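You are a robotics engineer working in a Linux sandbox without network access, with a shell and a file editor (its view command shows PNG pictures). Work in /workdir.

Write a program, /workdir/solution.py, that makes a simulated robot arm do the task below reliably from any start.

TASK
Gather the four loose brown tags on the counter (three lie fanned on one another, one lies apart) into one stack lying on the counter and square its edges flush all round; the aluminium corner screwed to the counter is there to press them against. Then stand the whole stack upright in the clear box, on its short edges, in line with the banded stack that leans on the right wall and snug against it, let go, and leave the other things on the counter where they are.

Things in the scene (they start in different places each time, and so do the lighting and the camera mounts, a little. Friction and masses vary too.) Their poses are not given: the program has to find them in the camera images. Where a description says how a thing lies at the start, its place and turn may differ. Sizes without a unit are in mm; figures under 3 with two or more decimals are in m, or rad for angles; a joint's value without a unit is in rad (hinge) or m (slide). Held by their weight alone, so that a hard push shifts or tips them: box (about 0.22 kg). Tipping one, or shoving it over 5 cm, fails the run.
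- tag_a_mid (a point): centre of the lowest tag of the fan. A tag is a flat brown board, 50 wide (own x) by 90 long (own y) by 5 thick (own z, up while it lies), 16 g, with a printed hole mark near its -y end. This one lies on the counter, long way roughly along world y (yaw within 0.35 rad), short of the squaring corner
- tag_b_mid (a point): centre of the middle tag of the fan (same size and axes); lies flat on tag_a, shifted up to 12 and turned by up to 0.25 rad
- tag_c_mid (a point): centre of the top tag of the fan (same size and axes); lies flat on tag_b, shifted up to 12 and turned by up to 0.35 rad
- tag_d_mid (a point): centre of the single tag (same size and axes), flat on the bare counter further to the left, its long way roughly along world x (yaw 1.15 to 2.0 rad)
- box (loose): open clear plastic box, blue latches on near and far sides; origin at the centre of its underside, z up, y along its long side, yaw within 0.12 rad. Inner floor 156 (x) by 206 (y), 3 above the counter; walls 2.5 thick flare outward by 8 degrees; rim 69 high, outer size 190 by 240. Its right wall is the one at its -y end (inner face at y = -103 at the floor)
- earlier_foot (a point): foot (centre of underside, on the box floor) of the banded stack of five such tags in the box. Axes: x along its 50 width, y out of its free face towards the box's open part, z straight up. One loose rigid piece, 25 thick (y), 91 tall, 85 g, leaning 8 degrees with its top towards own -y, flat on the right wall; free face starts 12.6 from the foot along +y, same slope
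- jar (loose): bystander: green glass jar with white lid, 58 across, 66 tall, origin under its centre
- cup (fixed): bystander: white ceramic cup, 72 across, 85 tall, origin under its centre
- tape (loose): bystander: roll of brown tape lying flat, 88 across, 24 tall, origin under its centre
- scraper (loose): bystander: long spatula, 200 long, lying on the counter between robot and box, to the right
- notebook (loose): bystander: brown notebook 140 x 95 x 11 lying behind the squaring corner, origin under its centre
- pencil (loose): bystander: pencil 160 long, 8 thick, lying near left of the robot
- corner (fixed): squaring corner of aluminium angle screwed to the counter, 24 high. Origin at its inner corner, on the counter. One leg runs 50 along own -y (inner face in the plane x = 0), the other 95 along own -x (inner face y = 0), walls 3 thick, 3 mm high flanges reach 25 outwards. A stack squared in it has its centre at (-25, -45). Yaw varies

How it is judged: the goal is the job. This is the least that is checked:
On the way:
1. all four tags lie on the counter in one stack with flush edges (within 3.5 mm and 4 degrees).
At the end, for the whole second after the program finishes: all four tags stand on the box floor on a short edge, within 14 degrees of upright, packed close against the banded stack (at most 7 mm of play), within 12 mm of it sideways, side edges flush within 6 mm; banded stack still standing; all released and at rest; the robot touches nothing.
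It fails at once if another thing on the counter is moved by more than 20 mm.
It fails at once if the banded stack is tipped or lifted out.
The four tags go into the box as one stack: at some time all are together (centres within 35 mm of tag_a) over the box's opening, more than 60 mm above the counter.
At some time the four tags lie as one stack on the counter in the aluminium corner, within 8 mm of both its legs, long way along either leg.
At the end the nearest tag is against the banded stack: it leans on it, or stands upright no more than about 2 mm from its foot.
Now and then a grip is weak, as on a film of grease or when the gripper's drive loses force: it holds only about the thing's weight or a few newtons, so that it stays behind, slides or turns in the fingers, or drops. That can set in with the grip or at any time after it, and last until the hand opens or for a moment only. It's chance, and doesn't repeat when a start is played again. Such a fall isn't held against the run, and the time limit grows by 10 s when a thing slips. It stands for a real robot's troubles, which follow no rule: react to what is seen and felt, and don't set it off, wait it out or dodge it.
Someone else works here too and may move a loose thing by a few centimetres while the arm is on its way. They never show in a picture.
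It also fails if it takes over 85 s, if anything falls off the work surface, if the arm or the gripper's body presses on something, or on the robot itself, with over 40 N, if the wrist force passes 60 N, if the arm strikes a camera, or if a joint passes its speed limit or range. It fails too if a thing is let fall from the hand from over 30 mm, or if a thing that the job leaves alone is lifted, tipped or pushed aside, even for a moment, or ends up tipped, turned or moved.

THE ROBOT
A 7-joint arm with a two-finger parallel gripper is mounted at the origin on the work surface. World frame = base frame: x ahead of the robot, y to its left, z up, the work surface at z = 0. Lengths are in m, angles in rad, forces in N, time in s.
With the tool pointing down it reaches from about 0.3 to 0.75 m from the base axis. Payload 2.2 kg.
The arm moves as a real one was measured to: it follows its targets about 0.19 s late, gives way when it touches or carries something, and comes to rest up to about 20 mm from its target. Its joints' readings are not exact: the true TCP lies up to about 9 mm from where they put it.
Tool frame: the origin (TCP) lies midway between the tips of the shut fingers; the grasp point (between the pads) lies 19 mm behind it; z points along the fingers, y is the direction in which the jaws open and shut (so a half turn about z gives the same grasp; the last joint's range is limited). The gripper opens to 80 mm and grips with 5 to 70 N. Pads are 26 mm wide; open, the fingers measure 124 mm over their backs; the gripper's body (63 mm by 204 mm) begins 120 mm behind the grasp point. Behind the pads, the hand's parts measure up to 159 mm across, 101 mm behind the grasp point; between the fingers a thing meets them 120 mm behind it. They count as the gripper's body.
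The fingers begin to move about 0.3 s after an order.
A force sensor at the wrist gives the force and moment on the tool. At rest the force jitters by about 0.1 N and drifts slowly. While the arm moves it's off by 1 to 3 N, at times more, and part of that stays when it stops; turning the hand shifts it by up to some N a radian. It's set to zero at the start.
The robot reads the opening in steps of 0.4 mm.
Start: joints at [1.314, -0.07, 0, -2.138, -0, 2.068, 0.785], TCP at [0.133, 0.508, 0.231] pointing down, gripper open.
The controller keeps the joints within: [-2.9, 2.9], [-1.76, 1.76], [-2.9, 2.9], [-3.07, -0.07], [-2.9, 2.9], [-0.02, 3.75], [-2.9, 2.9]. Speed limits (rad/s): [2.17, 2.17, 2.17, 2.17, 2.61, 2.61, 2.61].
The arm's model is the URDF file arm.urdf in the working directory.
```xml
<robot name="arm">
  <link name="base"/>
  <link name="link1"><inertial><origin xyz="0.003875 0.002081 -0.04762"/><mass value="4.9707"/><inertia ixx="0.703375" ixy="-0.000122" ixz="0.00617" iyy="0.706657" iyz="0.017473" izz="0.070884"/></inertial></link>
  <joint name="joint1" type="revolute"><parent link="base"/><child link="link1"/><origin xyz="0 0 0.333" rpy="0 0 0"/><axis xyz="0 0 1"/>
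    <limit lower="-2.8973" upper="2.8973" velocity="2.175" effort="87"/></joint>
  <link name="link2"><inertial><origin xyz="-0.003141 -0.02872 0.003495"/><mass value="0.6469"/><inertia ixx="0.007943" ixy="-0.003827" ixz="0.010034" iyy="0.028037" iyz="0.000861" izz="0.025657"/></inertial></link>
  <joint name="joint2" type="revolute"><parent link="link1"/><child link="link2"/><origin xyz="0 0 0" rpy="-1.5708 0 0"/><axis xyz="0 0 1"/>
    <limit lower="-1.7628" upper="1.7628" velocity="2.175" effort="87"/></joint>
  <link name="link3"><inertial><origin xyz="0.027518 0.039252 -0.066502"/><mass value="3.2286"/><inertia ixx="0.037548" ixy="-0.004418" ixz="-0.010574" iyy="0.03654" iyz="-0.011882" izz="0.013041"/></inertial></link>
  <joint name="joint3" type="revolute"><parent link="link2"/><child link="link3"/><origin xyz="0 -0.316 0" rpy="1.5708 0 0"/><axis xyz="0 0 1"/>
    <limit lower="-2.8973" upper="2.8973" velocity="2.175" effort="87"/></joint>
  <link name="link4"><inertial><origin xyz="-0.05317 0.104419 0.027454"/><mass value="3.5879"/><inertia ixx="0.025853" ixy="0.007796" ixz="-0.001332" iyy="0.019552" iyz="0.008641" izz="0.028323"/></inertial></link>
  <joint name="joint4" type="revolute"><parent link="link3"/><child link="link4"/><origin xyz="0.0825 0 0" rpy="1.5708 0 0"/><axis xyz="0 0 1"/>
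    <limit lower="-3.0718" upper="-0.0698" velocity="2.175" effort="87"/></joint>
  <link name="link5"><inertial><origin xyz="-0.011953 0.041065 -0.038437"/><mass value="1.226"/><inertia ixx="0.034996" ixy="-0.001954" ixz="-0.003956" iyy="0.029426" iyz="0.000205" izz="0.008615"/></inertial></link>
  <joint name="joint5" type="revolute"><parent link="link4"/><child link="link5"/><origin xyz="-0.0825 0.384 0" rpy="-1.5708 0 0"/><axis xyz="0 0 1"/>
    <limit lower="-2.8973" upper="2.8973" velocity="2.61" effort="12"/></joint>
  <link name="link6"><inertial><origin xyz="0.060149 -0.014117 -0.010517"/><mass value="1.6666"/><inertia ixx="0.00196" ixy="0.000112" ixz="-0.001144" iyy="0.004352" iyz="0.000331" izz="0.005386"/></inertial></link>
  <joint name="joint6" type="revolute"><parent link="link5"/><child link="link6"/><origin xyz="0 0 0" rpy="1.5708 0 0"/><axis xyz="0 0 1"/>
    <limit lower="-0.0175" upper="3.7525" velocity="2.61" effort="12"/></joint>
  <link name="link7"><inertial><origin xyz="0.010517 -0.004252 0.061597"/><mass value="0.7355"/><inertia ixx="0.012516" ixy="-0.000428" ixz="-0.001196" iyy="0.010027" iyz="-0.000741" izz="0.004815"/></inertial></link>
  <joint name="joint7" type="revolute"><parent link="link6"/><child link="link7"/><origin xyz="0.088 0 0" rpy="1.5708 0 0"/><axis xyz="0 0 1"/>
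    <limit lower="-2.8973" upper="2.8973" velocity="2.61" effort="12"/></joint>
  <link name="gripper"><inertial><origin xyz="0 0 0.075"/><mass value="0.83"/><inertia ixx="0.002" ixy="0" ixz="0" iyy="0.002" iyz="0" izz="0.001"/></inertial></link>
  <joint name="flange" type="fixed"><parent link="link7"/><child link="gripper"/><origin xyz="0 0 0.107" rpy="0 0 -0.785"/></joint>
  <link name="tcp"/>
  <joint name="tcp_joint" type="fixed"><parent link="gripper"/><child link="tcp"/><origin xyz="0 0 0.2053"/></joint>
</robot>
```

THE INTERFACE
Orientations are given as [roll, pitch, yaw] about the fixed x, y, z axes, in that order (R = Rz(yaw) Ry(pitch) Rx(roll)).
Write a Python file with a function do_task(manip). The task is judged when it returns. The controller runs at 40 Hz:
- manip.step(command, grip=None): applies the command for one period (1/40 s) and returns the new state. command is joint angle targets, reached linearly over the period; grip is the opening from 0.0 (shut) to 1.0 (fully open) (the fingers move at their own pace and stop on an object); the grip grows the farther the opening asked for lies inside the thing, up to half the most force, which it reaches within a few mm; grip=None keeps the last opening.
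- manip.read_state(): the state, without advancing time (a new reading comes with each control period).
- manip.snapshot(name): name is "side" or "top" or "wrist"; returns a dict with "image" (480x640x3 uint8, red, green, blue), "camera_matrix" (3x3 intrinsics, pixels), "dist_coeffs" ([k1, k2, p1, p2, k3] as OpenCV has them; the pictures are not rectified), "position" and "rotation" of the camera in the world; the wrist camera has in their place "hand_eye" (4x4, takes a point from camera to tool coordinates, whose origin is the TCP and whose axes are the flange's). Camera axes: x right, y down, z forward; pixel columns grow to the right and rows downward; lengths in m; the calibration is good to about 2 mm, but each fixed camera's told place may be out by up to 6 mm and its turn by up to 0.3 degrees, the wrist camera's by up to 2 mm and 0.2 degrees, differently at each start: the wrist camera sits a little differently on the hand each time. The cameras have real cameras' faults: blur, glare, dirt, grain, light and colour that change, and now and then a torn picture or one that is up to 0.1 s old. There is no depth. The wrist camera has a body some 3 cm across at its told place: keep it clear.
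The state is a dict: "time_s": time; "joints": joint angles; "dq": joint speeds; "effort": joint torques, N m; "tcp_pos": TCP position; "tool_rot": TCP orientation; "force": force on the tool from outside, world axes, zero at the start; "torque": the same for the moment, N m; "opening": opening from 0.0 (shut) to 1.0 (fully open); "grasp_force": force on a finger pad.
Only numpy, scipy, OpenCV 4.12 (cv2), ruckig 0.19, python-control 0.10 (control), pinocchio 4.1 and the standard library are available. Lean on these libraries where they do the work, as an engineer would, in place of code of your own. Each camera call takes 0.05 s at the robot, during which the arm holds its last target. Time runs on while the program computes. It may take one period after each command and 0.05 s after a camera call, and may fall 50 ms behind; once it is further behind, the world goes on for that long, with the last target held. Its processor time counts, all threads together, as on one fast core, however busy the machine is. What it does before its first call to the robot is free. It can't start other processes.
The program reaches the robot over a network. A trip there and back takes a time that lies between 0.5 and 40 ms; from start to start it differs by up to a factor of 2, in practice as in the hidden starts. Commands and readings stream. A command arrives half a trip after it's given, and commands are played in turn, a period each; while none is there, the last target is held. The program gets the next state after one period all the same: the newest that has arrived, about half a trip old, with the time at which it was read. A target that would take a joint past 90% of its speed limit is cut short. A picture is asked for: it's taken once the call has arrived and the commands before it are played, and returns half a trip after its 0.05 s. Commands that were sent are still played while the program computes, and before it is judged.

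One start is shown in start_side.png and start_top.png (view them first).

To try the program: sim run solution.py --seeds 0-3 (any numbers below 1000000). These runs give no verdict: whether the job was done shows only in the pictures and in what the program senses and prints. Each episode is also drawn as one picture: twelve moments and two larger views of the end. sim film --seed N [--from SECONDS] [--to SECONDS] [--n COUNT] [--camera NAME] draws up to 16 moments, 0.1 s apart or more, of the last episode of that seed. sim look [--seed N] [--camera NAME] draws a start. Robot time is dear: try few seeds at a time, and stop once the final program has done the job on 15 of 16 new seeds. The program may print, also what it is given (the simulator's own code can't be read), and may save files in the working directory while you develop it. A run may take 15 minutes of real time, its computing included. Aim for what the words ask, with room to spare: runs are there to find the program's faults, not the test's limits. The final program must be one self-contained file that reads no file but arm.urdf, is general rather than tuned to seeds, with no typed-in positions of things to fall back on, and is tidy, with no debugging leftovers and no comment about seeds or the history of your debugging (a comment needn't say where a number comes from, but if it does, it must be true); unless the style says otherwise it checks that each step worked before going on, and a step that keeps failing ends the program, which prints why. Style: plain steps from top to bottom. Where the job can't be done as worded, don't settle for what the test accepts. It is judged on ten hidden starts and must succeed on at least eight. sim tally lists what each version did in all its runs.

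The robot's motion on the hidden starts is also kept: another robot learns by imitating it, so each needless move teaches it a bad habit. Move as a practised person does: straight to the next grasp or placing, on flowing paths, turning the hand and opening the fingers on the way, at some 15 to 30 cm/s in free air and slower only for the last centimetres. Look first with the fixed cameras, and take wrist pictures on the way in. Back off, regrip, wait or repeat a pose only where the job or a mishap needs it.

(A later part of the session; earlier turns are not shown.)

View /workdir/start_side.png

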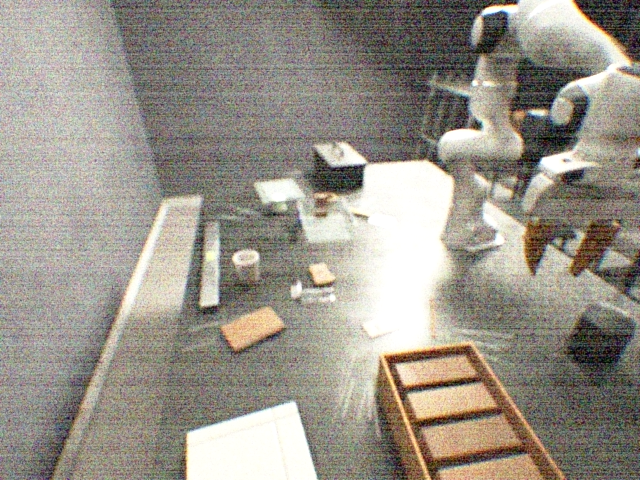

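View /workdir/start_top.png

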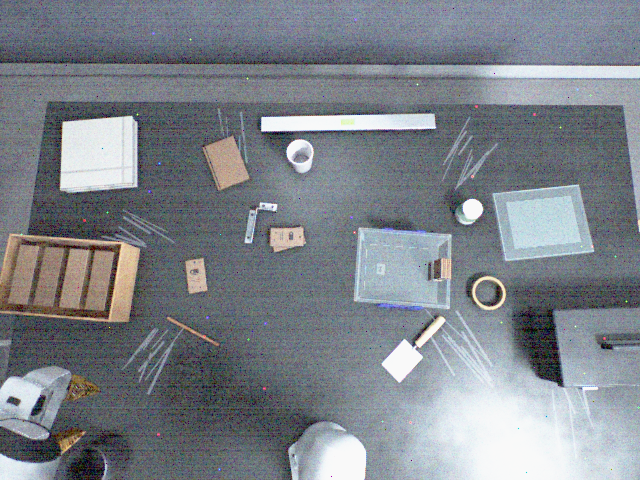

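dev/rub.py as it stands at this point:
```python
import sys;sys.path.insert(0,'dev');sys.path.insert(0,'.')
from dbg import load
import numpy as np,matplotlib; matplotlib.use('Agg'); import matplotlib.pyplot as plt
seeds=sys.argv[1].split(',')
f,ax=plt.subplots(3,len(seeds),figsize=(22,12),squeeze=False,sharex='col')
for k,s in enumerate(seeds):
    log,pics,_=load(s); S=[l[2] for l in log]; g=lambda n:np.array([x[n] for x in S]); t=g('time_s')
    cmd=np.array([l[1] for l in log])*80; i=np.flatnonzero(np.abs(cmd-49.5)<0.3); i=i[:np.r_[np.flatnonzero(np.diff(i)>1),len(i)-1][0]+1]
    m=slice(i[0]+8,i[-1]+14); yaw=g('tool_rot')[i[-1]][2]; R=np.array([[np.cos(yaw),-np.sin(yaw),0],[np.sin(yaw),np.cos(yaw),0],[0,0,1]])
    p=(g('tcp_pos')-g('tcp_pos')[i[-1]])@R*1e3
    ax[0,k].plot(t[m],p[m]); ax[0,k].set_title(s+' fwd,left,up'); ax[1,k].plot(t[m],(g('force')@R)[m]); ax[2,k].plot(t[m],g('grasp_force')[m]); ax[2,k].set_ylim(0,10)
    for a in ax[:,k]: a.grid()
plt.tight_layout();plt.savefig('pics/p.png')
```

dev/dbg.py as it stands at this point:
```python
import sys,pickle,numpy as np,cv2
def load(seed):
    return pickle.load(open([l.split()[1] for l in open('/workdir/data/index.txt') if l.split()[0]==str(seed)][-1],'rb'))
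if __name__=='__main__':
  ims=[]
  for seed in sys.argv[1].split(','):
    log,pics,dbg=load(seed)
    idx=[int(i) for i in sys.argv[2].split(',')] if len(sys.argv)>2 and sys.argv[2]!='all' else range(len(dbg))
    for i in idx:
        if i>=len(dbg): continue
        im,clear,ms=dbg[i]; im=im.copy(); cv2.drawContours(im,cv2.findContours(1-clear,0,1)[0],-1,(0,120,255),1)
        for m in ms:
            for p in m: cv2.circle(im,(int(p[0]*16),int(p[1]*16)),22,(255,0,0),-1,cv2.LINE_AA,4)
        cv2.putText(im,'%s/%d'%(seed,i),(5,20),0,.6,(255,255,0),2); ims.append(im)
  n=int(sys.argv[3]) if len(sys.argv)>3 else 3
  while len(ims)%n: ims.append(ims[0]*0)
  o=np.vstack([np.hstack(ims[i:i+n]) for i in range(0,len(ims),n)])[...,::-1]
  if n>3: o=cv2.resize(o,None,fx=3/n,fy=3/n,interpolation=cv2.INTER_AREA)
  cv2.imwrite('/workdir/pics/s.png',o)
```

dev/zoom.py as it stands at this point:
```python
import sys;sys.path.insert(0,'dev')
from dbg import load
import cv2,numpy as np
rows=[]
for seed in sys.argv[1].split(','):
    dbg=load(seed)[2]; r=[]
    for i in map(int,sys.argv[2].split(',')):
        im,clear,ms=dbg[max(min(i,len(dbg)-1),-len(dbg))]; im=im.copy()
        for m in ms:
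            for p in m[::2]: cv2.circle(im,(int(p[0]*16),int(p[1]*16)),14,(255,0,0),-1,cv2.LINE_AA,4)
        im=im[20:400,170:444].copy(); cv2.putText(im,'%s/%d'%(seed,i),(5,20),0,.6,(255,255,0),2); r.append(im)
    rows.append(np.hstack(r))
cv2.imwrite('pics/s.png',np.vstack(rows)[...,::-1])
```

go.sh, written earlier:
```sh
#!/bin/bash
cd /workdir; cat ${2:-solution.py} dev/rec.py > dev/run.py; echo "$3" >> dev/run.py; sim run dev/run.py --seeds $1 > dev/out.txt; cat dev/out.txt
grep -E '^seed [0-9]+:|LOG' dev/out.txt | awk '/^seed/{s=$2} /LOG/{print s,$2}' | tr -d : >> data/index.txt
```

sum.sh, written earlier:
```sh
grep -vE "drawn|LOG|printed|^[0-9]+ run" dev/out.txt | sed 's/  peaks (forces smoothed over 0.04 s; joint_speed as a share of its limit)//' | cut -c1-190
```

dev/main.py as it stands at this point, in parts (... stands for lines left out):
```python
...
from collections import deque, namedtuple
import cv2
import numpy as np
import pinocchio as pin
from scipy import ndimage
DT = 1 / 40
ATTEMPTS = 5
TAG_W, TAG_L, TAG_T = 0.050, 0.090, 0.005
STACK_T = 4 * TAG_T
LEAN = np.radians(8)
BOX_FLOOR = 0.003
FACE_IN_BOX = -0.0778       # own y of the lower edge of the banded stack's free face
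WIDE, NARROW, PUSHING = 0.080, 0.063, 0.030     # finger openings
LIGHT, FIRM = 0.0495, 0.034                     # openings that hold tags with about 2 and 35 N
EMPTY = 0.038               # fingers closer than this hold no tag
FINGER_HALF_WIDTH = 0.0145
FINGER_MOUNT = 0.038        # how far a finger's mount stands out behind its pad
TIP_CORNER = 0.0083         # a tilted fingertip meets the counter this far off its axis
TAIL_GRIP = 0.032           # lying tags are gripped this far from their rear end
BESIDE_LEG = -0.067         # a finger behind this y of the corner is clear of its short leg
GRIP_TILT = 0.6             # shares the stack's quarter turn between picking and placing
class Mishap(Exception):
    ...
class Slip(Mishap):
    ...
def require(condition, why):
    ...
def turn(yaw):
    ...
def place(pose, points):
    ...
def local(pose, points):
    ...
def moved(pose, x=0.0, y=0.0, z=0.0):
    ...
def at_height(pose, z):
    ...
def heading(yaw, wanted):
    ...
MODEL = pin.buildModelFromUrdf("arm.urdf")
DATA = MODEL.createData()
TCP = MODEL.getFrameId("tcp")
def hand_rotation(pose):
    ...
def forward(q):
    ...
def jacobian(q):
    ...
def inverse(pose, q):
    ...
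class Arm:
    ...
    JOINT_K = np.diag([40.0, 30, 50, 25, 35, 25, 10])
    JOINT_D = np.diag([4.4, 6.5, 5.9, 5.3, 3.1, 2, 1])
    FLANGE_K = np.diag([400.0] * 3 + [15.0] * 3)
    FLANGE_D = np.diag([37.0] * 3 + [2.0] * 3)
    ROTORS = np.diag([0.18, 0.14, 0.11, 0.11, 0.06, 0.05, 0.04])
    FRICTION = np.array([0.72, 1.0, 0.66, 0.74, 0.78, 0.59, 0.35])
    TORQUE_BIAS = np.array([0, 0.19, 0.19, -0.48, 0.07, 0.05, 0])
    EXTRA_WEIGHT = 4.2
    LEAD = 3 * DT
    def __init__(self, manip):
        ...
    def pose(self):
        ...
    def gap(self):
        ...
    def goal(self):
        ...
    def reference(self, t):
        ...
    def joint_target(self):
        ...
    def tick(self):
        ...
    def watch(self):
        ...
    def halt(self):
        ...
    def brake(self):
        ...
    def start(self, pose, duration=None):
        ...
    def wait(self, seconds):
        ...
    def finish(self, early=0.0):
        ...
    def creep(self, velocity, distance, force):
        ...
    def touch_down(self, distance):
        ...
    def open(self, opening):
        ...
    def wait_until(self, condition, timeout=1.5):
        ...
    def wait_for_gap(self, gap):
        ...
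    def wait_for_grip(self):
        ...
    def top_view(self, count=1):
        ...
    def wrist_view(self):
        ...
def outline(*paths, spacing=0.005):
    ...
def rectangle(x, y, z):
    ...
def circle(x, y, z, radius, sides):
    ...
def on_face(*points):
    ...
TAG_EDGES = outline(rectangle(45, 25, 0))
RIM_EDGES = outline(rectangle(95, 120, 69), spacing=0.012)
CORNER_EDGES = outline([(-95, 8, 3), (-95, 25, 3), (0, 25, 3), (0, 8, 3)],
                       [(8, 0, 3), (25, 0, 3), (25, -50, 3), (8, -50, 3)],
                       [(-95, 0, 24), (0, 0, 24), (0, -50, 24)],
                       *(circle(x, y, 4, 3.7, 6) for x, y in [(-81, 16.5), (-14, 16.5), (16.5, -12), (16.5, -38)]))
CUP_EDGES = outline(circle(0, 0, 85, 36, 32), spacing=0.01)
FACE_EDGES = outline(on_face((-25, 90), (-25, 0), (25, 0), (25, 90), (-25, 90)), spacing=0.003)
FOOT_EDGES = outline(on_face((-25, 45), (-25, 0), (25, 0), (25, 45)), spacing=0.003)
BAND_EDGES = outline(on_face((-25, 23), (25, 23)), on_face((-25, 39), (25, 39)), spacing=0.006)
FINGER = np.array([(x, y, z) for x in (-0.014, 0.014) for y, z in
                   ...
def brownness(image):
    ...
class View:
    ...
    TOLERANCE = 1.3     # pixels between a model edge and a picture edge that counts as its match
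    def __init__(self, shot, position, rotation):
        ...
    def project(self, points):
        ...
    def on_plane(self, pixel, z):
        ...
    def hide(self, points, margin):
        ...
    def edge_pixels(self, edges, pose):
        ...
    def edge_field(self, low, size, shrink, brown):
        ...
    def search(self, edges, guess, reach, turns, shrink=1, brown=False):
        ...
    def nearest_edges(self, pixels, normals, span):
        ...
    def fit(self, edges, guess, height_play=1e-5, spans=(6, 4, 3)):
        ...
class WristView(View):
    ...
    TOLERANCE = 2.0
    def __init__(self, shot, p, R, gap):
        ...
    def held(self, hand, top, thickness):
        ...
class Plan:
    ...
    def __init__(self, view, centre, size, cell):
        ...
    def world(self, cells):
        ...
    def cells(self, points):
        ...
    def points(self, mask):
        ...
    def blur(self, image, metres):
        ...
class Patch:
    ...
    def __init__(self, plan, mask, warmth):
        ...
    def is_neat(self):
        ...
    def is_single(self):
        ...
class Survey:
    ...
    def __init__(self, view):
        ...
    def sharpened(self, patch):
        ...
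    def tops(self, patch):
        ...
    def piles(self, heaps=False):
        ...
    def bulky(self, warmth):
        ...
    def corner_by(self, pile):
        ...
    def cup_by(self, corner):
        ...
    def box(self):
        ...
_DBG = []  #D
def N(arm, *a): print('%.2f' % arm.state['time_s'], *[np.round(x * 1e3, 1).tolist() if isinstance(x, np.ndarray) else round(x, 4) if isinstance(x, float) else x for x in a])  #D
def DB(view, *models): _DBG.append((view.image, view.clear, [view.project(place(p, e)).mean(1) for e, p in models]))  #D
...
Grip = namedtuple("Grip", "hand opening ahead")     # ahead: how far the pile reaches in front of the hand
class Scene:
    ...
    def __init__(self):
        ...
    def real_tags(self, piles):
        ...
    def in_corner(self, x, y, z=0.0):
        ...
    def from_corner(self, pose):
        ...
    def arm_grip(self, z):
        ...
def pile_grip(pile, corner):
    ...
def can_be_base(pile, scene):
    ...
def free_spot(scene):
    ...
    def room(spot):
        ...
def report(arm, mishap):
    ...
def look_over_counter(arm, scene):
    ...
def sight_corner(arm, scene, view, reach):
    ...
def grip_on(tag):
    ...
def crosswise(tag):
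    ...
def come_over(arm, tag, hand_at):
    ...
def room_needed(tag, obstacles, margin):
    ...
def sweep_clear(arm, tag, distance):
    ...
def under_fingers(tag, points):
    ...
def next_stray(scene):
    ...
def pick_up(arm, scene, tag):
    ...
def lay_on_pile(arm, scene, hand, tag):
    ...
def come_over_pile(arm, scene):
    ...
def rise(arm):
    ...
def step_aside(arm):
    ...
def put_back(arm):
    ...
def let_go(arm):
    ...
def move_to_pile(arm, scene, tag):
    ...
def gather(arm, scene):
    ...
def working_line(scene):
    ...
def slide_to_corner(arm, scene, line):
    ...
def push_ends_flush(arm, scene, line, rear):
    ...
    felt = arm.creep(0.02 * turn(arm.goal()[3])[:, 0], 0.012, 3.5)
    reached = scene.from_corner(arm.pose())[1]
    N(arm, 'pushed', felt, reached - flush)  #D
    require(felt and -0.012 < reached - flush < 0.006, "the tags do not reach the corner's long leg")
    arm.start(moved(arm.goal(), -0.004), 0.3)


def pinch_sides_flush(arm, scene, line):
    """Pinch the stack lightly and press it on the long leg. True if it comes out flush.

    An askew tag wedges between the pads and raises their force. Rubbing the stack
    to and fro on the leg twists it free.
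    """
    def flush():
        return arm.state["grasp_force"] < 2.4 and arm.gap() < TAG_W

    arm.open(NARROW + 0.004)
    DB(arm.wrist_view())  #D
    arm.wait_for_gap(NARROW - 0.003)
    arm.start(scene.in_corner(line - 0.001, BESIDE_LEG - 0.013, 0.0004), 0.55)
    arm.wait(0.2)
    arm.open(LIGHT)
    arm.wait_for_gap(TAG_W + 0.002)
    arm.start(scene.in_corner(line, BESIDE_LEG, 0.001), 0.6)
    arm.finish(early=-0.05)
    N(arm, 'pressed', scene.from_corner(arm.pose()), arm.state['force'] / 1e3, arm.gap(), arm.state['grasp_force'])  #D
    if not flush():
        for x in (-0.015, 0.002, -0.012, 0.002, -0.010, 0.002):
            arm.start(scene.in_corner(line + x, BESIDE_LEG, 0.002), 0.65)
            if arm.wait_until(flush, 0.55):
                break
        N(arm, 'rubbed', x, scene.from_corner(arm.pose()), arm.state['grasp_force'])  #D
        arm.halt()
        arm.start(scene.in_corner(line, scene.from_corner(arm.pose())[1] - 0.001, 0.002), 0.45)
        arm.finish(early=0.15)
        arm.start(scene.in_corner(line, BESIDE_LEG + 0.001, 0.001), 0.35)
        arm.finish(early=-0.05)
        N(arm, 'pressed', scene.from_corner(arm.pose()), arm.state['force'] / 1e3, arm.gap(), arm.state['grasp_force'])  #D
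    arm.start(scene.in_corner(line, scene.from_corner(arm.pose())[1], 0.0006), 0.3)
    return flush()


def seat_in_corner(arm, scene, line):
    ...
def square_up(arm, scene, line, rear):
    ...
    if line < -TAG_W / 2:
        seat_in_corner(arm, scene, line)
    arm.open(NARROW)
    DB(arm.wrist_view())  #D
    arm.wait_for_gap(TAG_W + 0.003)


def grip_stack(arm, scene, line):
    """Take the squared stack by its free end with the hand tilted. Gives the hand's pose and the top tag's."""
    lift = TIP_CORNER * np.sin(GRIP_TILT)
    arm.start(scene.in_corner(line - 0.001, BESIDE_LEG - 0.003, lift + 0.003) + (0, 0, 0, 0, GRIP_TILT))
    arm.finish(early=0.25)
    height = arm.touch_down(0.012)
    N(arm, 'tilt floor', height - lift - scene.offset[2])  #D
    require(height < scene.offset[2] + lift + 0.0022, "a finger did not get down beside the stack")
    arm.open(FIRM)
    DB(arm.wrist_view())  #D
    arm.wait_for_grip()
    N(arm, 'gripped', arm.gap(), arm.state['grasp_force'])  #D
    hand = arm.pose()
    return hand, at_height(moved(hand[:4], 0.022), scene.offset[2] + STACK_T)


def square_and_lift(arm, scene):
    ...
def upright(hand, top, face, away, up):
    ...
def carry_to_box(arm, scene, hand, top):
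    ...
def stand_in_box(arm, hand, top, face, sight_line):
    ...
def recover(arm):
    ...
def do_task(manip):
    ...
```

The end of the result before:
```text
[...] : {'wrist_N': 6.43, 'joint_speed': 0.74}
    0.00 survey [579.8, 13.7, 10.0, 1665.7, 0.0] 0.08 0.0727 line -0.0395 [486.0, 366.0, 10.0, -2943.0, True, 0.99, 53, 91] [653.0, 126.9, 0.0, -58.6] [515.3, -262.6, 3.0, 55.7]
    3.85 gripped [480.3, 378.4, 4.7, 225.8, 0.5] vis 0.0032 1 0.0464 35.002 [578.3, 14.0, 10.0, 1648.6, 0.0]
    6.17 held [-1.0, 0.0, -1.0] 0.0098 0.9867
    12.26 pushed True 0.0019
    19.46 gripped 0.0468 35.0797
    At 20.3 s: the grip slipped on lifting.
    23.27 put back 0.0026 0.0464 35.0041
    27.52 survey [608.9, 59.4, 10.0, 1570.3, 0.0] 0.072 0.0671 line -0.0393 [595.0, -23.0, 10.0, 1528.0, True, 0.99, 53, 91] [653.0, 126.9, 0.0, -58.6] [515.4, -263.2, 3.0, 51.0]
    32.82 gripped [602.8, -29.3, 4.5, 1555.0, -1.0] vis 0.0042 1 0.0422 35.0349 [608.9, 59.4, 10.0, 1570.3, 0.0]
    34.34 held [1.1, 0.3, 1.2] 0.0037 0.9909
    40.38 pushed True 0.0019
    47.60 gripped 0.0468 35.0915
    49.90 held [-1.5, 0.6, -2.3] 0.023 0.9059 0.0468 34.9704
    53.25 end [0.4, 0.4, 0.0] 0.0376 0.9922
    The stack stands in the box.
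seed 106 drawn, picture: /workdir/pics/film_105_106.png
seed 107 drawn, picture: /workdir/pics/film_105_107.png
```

```bash
cd /workdir && bash dev/sum.sh | sed -n '1,60p' | grep -E "pressed|rubbed|pushed|corner|floor|squeezed"; python3 dev/rub.py 106,107; python3 dev/dbg.py 106 all 5
```

View /workdir/pics/s.png

View /workdir/pics/p.png

```text
    6.03 corner [682.8, 122.7, 5.4, 61.7] 0.9289 [4.7, 6.1, 5.4, 21.0]
    7.95 floor 0.0007
    8.60 squeezed 0.0487 33.8454
    9.53 corner [683.3, 121.7, 5.0, 58.5] 0.8519 [5.2, 5.1, 5.0, 17.7]
    11.62 pushed True -0.0034
    13.72 pressed [-26.9, -77.8, 0.2] [-1.6, -9.9, -0.2] 0.0499 13.5262
    17.07 rubbed 0.002 [-29.5, -68.7, 0.7] 2.7882
    17.93 pressed [-27.6, -68.5, 0.4] [-2.3, -4.3, 1.3] 0.0495 2.6659
    20.30 pushed True 0.0
    22.41 pressed [-26.8, -71.3, 0.1] [-1.5, -5.4, 0.9] 0.0495 3.0053
    25.86 rubbed 0.002 [-29.3, -67.6, 0.9] 2.7281
    26.71 pressed [-27.3, -67.4, 0.4] [-2.6, -3.9, 0.4] 0.0495 2.6661
    29.06 pushed True 0.0003
    31.17 pressed [-26.6, -70.5, 0.2] [-1.5, -4.8, 0.1] 0.0495 2.8453
    34.62 rubbed 0.002 [-29.5, -67.9, 1.1] 2.9893
    35.47 pressed [-27.4, -67.6, 0.3] [-2.3, -4.4, 0.4] 0.0495 2.7375
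    43.79 corner [684.1, 121.1, 4.0, 57.1] 0.956 [6.0, 4.5, 4.0, 16.3]
    44.85 floor 0.0004
    45.50 squeezed 0.048 34.6247
    46.42 corner [683.4, 121.7, 5.1, 58.8] 0.8863 [5.4, 5.1, 5.1, 18.0]
    48.64 pushed True -0.0
    50.76 pressed [-26.4, -71.6, -0.1] [-1.4, -5.0, 0.4] 0.0495 2.9333
    54.21 rubbed 0.002 [-29.9, -68.3, 1.2] 3.3228
    55.06 pressed [-27.4, -68.1, 0.1] [-1.9, -3.8, 0.4] 0.0495 2.786
    57.41 pushed True 0.0006
    59.52 pressed [-26.5, -71.9, 0.0] [-1.4, -5.4, 0.3] 0.0495 3.0175
    62.65 rubbed 0.002 [-32.5, -67.8, 2.5] 2.3957
    63.50 pressed [-27.2, -67.6, 0.6] [-1.7, -3.4, 0.3] 0.0495 2.414
    65.83 pushed True 0.0006
    67.94 pressed [-26.3, -70.7, -0.1] [-1.7, -4.6, 0.0] 0.0495 2.7338
    68.17 rubbed -0.015 [-26.7, -69.3, -0.0] 2.3876
    69.02 pressed [-26.0, -68.9, 1.1] [-1.1, -4.1, -0.6] 0.0495 2.3489
    70.86 tilt floor -0.0006
    6.17 corner [654.8, 136.0, 7.9, -30.8] 0.9093 [1.9, 9.1, 7.9, 27.8]
    8.44 floor 0.0004
    9.14 squeezed 0.0487 33.2362
    10.07 corner [657.8, 135.8, 4.0, -37.1] 0.8854 [4.8, 8.9, 4.0, 21.5]
    12.26 pushed True 0.0019
    14.37 pressed [-41.1, -68.1, 0.4] [-0.4, -2.4, -0.2] 0.0495 1.6904
```

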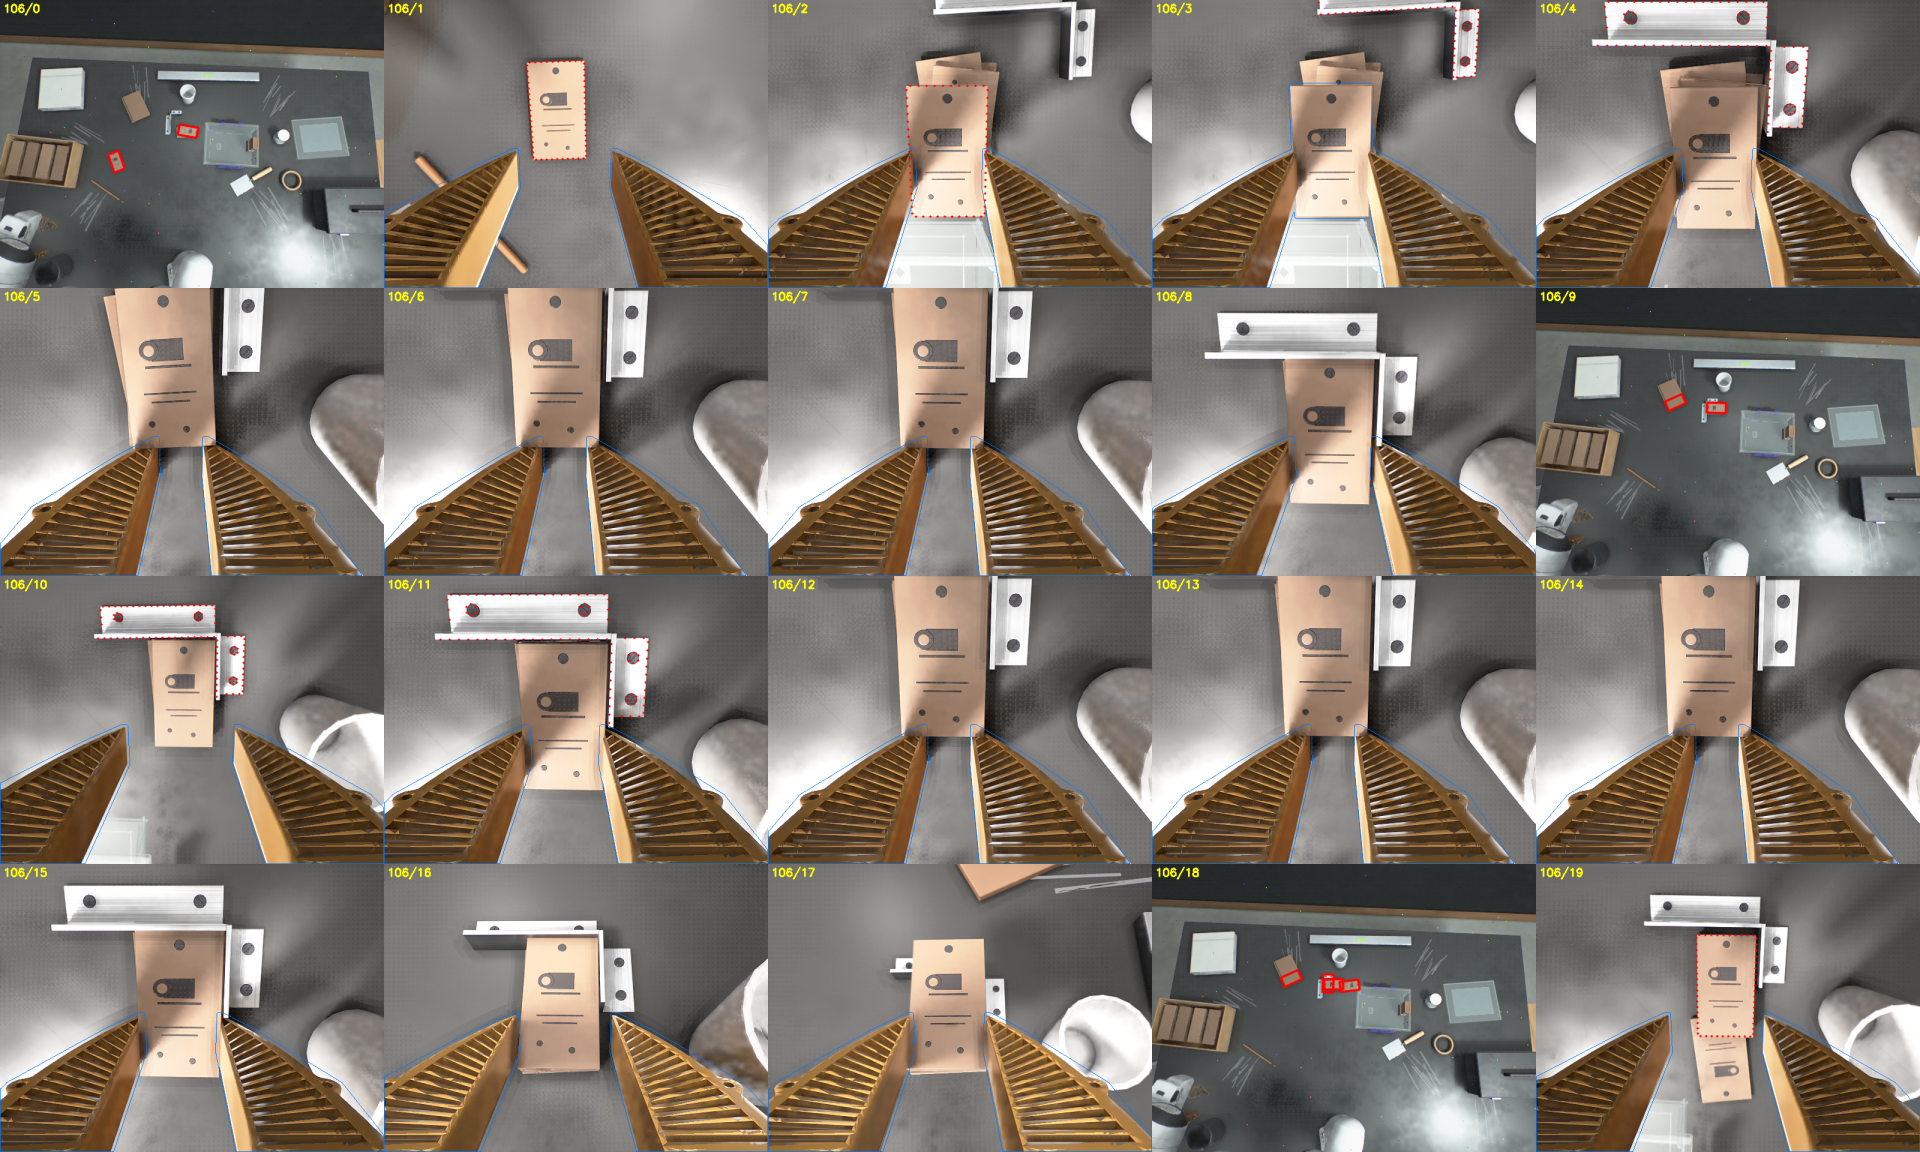

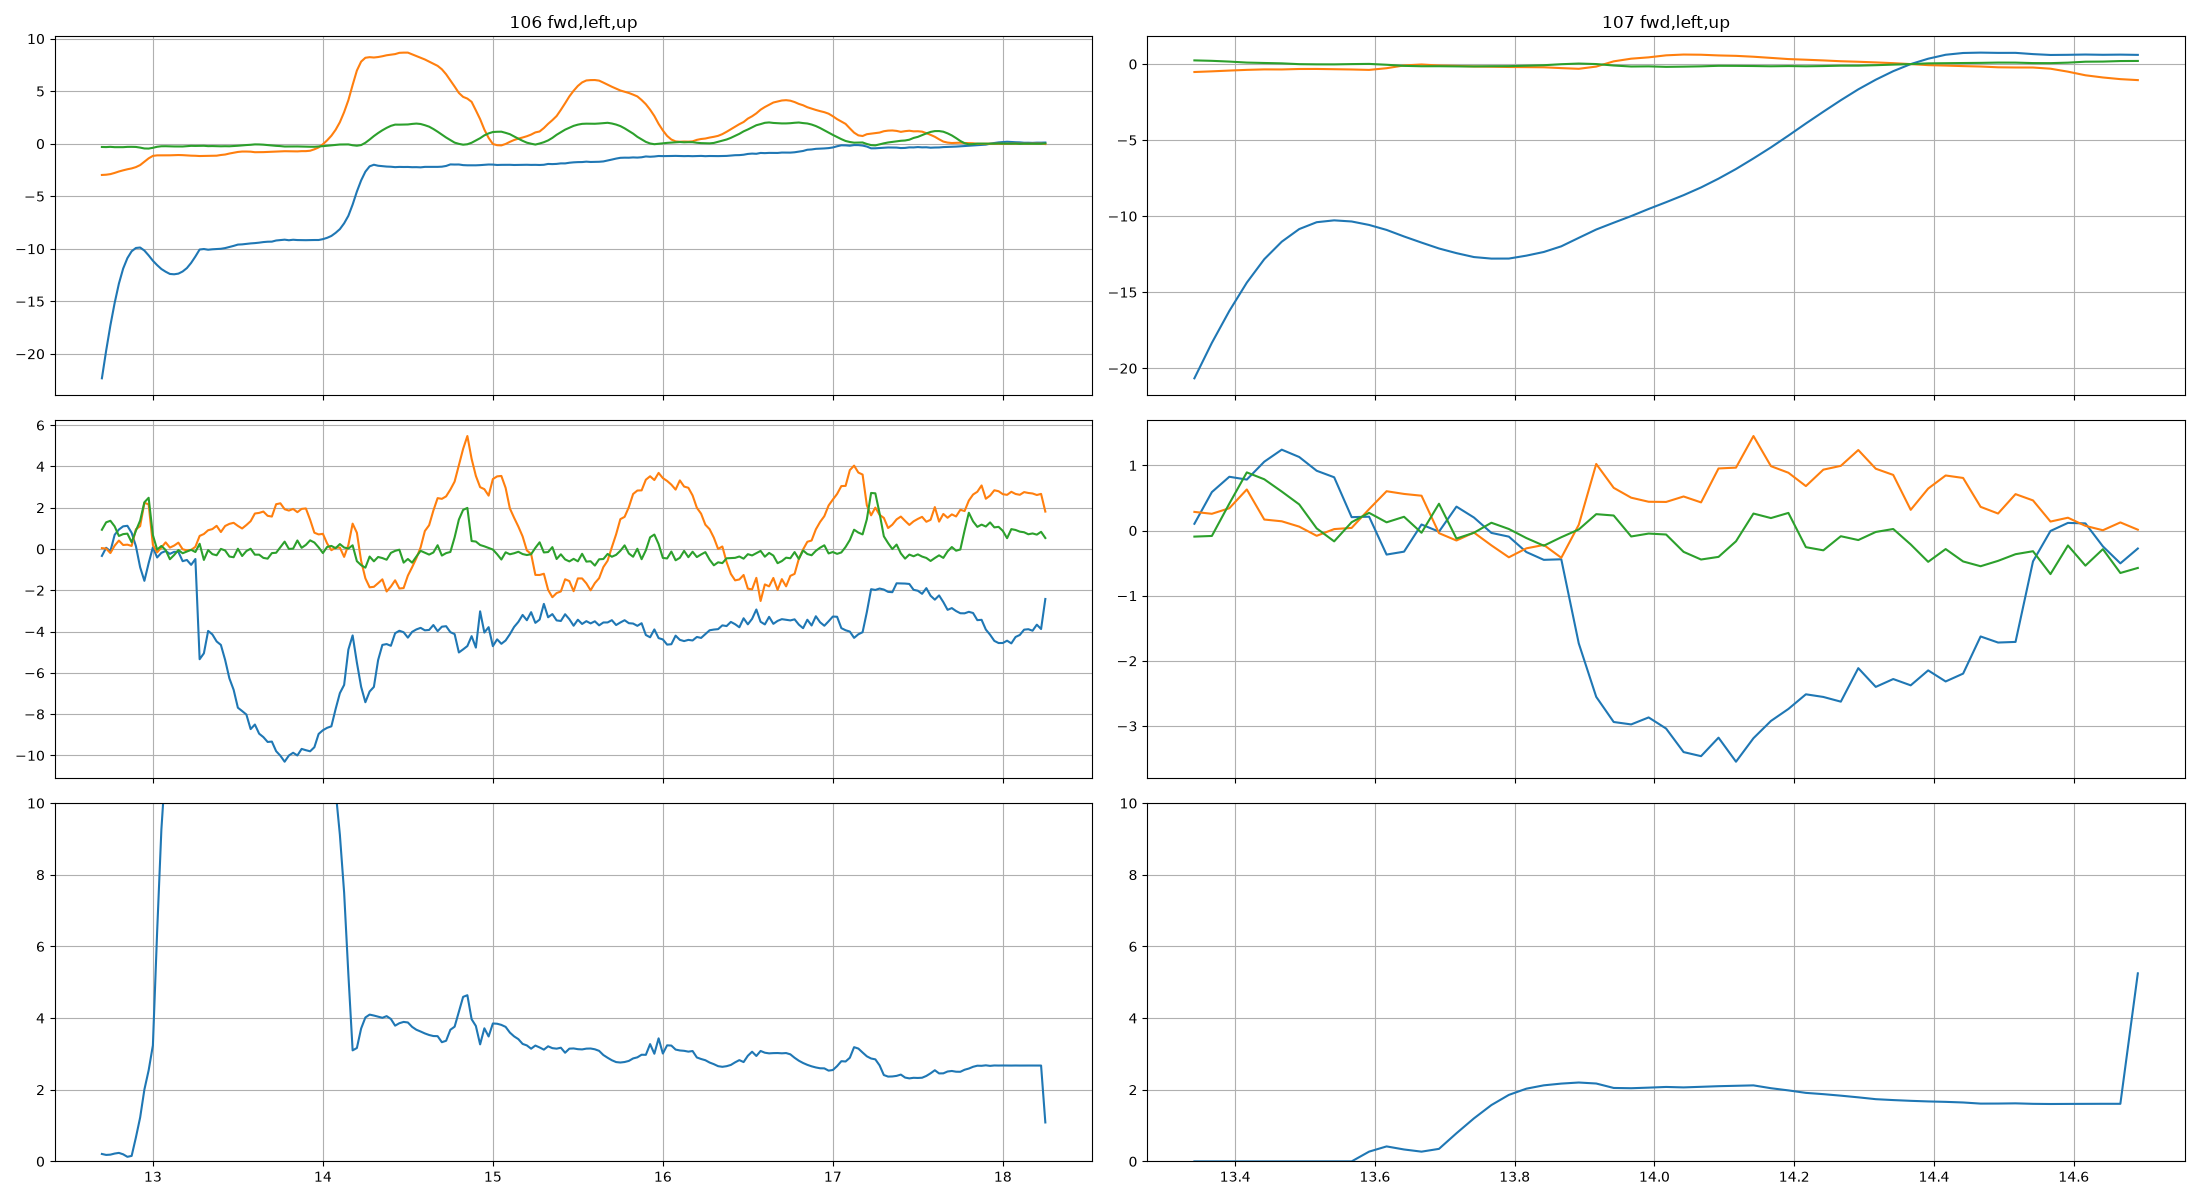

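```bash
cd /workdir && cat > dev/e5.py <<'EOF'
exec(open('dev/ed.py').read())
between('''def pinch_sides_flush(''','''def grip_stack(''','''def is_flush(arm):
    """In a light pinch, an askew tag wedges between the pads and raises their force."""
    return arm.state["grasp_force"] < 2.5 and arm.gap() < TAG_W


def press_into_corner(arm, scene, y):
    """Ease the pinched stack off the long leg, take it to the short leg, and press it on both."""
    x, now, _ = scene.from_corner(arm.pose())
    arm.start(scene.in_corner(scene.from_corner(arm.goal())[0], now - 0.002, 0.002), 0.3)
    arm.wait(0.1)
    arm.start(scene.in_corner(0.003 - TAG_W / 2, now - 0.002, 0.002), 0.5 + 8 * abs(x + TAG_W / 2))
    arm.finish(early=0.1)
    N(arm, 'short leg', scene.from_corner(arm.pose()), arm.state['force'] / 1e3, arm.state['grasp_force'])  #D
    arm.start(scene.in_corner(-TAG_W / 2, y, 0.001), 0.4)
    arm.finish(early=-0.05)
    N(arm, 'pressed', scene.from_corner(arm.pose()), arm.state['force'] / 1e3, arm.gap(), arm.state['grasp_force'])  #D


def pinch_sides_flush(arm, scene, line):
    """Pinch the stack lightly and press it into the corner. True if it comes out flush.

    Friction locks an askew tag between the pads. Rubbing along the long leg swings
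    the tags' fronts towards the short leg, which then lines them all up.
    """
    arm.open(NARROW + 0.004)
    DB(arm.wrist_view())  #D
    arm.wait_for_gap(NARROW - 0.003)
    arm.start(scene.in_corner(line - 0.001, BESIDE_LEG - 0.013, 0.0004), 0.55)
    arm.wait(0.2)
    arm.open(LIGHT)
    arm.wait_for_gap(TAG_W + 0.002)
    arm.start(scene.in_corner(line, BESIDE_LEG - 0.003, 0.001), 0.55)
    arm.finish()
    N(arm, 'pressed', scene.from_corner(arm.pose()), arm.state['force'] / 1e3, arm.gap(), arm.state['grasp_force'])  #D
    if is_flush(arm) and line < -TAG_W / 2:
        press_into_corner(arm, scene, BESIDE_LEG)
    for y in (BESIDE_LEG - 0.001, BESIDE_LEG + 0.001):
        if not is_flush(arm):
            arm.start(moved(arm.goal(), 0, 0.018, 0.001), 0.65)
            arm.finish(early=0.15)
            N(arm, 'rubbed', scene.from_corner(arm.pose()), arm.state['force'] / 1e3, arm.state['grasp_force'])  #D
            press_into_corner(arm, scene, y)
    arm.start(scene.in_corner(-TAG_W / 2, scene.from_corner(arm.pose())[1], 0.0006), 0.3)
    return is_flush(arm)


def draw_out(arm, scene, line):
    """Let the stack settle in the corner, then slide it along the long leg to where the hand has room."""
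    y = scene.from_corner(arm.goal())[1]
    arm.open(TAG_W + 0.004)
    arm.wait_for_gap(TAG_W + 0.003)
    DB(arm.wrist_view())  #D
    arm.open(FIRM)
    arm.wait_for_grip()
    arm.start(scene.in_corner(line - 0.001, y - 0.001, 0.001), 0.8)
    arm.finish(early=0.25)


def square_up(arm, scene, line, rear):
    """Make the pile one flush stack in the corner. Ends with the fingers open beside its free end."""
    for _ in range(3):
        push_ends_flush(arm, scene, line, rear)
        flush = pinch_sides_flush(arm, scene, line)
        if line < -TAG_W / 2:
            draw_out(arm, scene, line)
        arm.open(NARROW)
        DB(arm.wrist_view())  #D
        arm.wait_for_gap(TAG_W + 0.003)
        if flush:
            return
        rear = -TAG_L - 0.006
    raise Mishap("a tag stays askew in the stack")


''')
save()
EOF
python3 dev/e5.py
F='seed|: \{|pushed|pressed|rubbed|short|At |end|stands|Trace|Error|put back|Gave|File|held'
dev/go.sh 106,104,26 dev/main.py >/dev/null; bash dev/sum.sh | grep -E "$F"; python3 dev/rub.py 106,104,26; python3 dev/zoom.py 106,104,26 -7,-6,-5,-4,-2
```

View /workdir/pics/s.png

View /workdir/pics/p.png

```text
seed 106: ran (24.69 s, 0.12 s of it while the program computed)
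: {'wrist_N': 8.07, 'joint_speed': 0.64}
    6.03 held [-1.2, 0.6, -0.1] 0.0015 0.9304
    11.58 pushed True -0.0032
    13.59 pressed [-26.7, -78.2, 0.4] [-1.0, -7.5, -0.0] 0.0499 12.6495
    14.17 rubbed [-37.1, -71.7, 1.5] [2.9, -4.9, -0.3] 3.9713
    14.84 short leg [-24.6, -74.3, 1.8] [-1.7, -1.2, 0.3] 1.8812
    15.37 pressed [-24.9, -70.8, 0.4] [-0.1, -3.2, 0.2] 0.0495 1.7528
    19.98 held [-2.6, 0.4, -0.3] -0.0104 0.9207 0.0476 34.9877
    23.23 end [0.0, 0.9, 0.0] 0.0539 0.976
    The stack stands in the box.
seed 104: ran (25.32 s, 0.07 s of it while the program computed)
: {'wrist_N': 7.21, 'joint_speed': 0.84}
    6.33 held [-1.3, 0.7, 0.1] 0.0038 0.9868
    12.28 pushed True 0.0001
    14.29 pressed [-26.3, -76.6, 0.4] [-1.2, -5.7, 0.4] 0.0495 3.5842
    14.87 rubbed [-36.9, -74.2, 1.7] [1.8, -4.6, -0.1] 4.4301
    15.54 short leg [-23.8, -78.1, 1.7] [-1.0, -0.7, 0.1] 2.1738
    16.07 pressed [-24.9, -71.0, 1.1] [-0.5, -2.7, -0.2] 0.0495 1.72
    20.71 held [-2.9, 0.8, -0.3] -0.0109 0.8454 0.0476 34.9867
    23.90 end [-0.1, 0.7, -0.0] 0.055 0.9949
    The stack stands in the box.
seed 26: ran (27.31 s, 0.08 s of it while the program computed)
: {'wrist_N': 6.77, 'joint_speed': 0.78}
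    6.43 held [-1.2, 1.0, -0.2] -0.0045 0.9656
    12.36 pushed True 0.0001
    14.37 pressed [-69.4, -76.4, 0.2] [-0.5, -6.5, -0.1] 0.0495 3.6832
    14.94 rubbed [-79.7, -74.1, 2.4] [2.7, -6.8, -0.5] 4.692
    15.97 short leg [-24.4, -76.5, 0.7] [-0.7, -0.5, -0.2] 1.9913
    16.49 pressed [-24.6, -71.5, 0.6] [0.1, -3.2, -0.1] 0.0495 2.0398
    22.69 held [-4.3, 1.6, -1.6] 0.0058 0.8449 0.0476 34.8324
    25.88 end [-0.2, 0.8, 0.0] 0.0264 0.9662
    The stack stands in the box.
```

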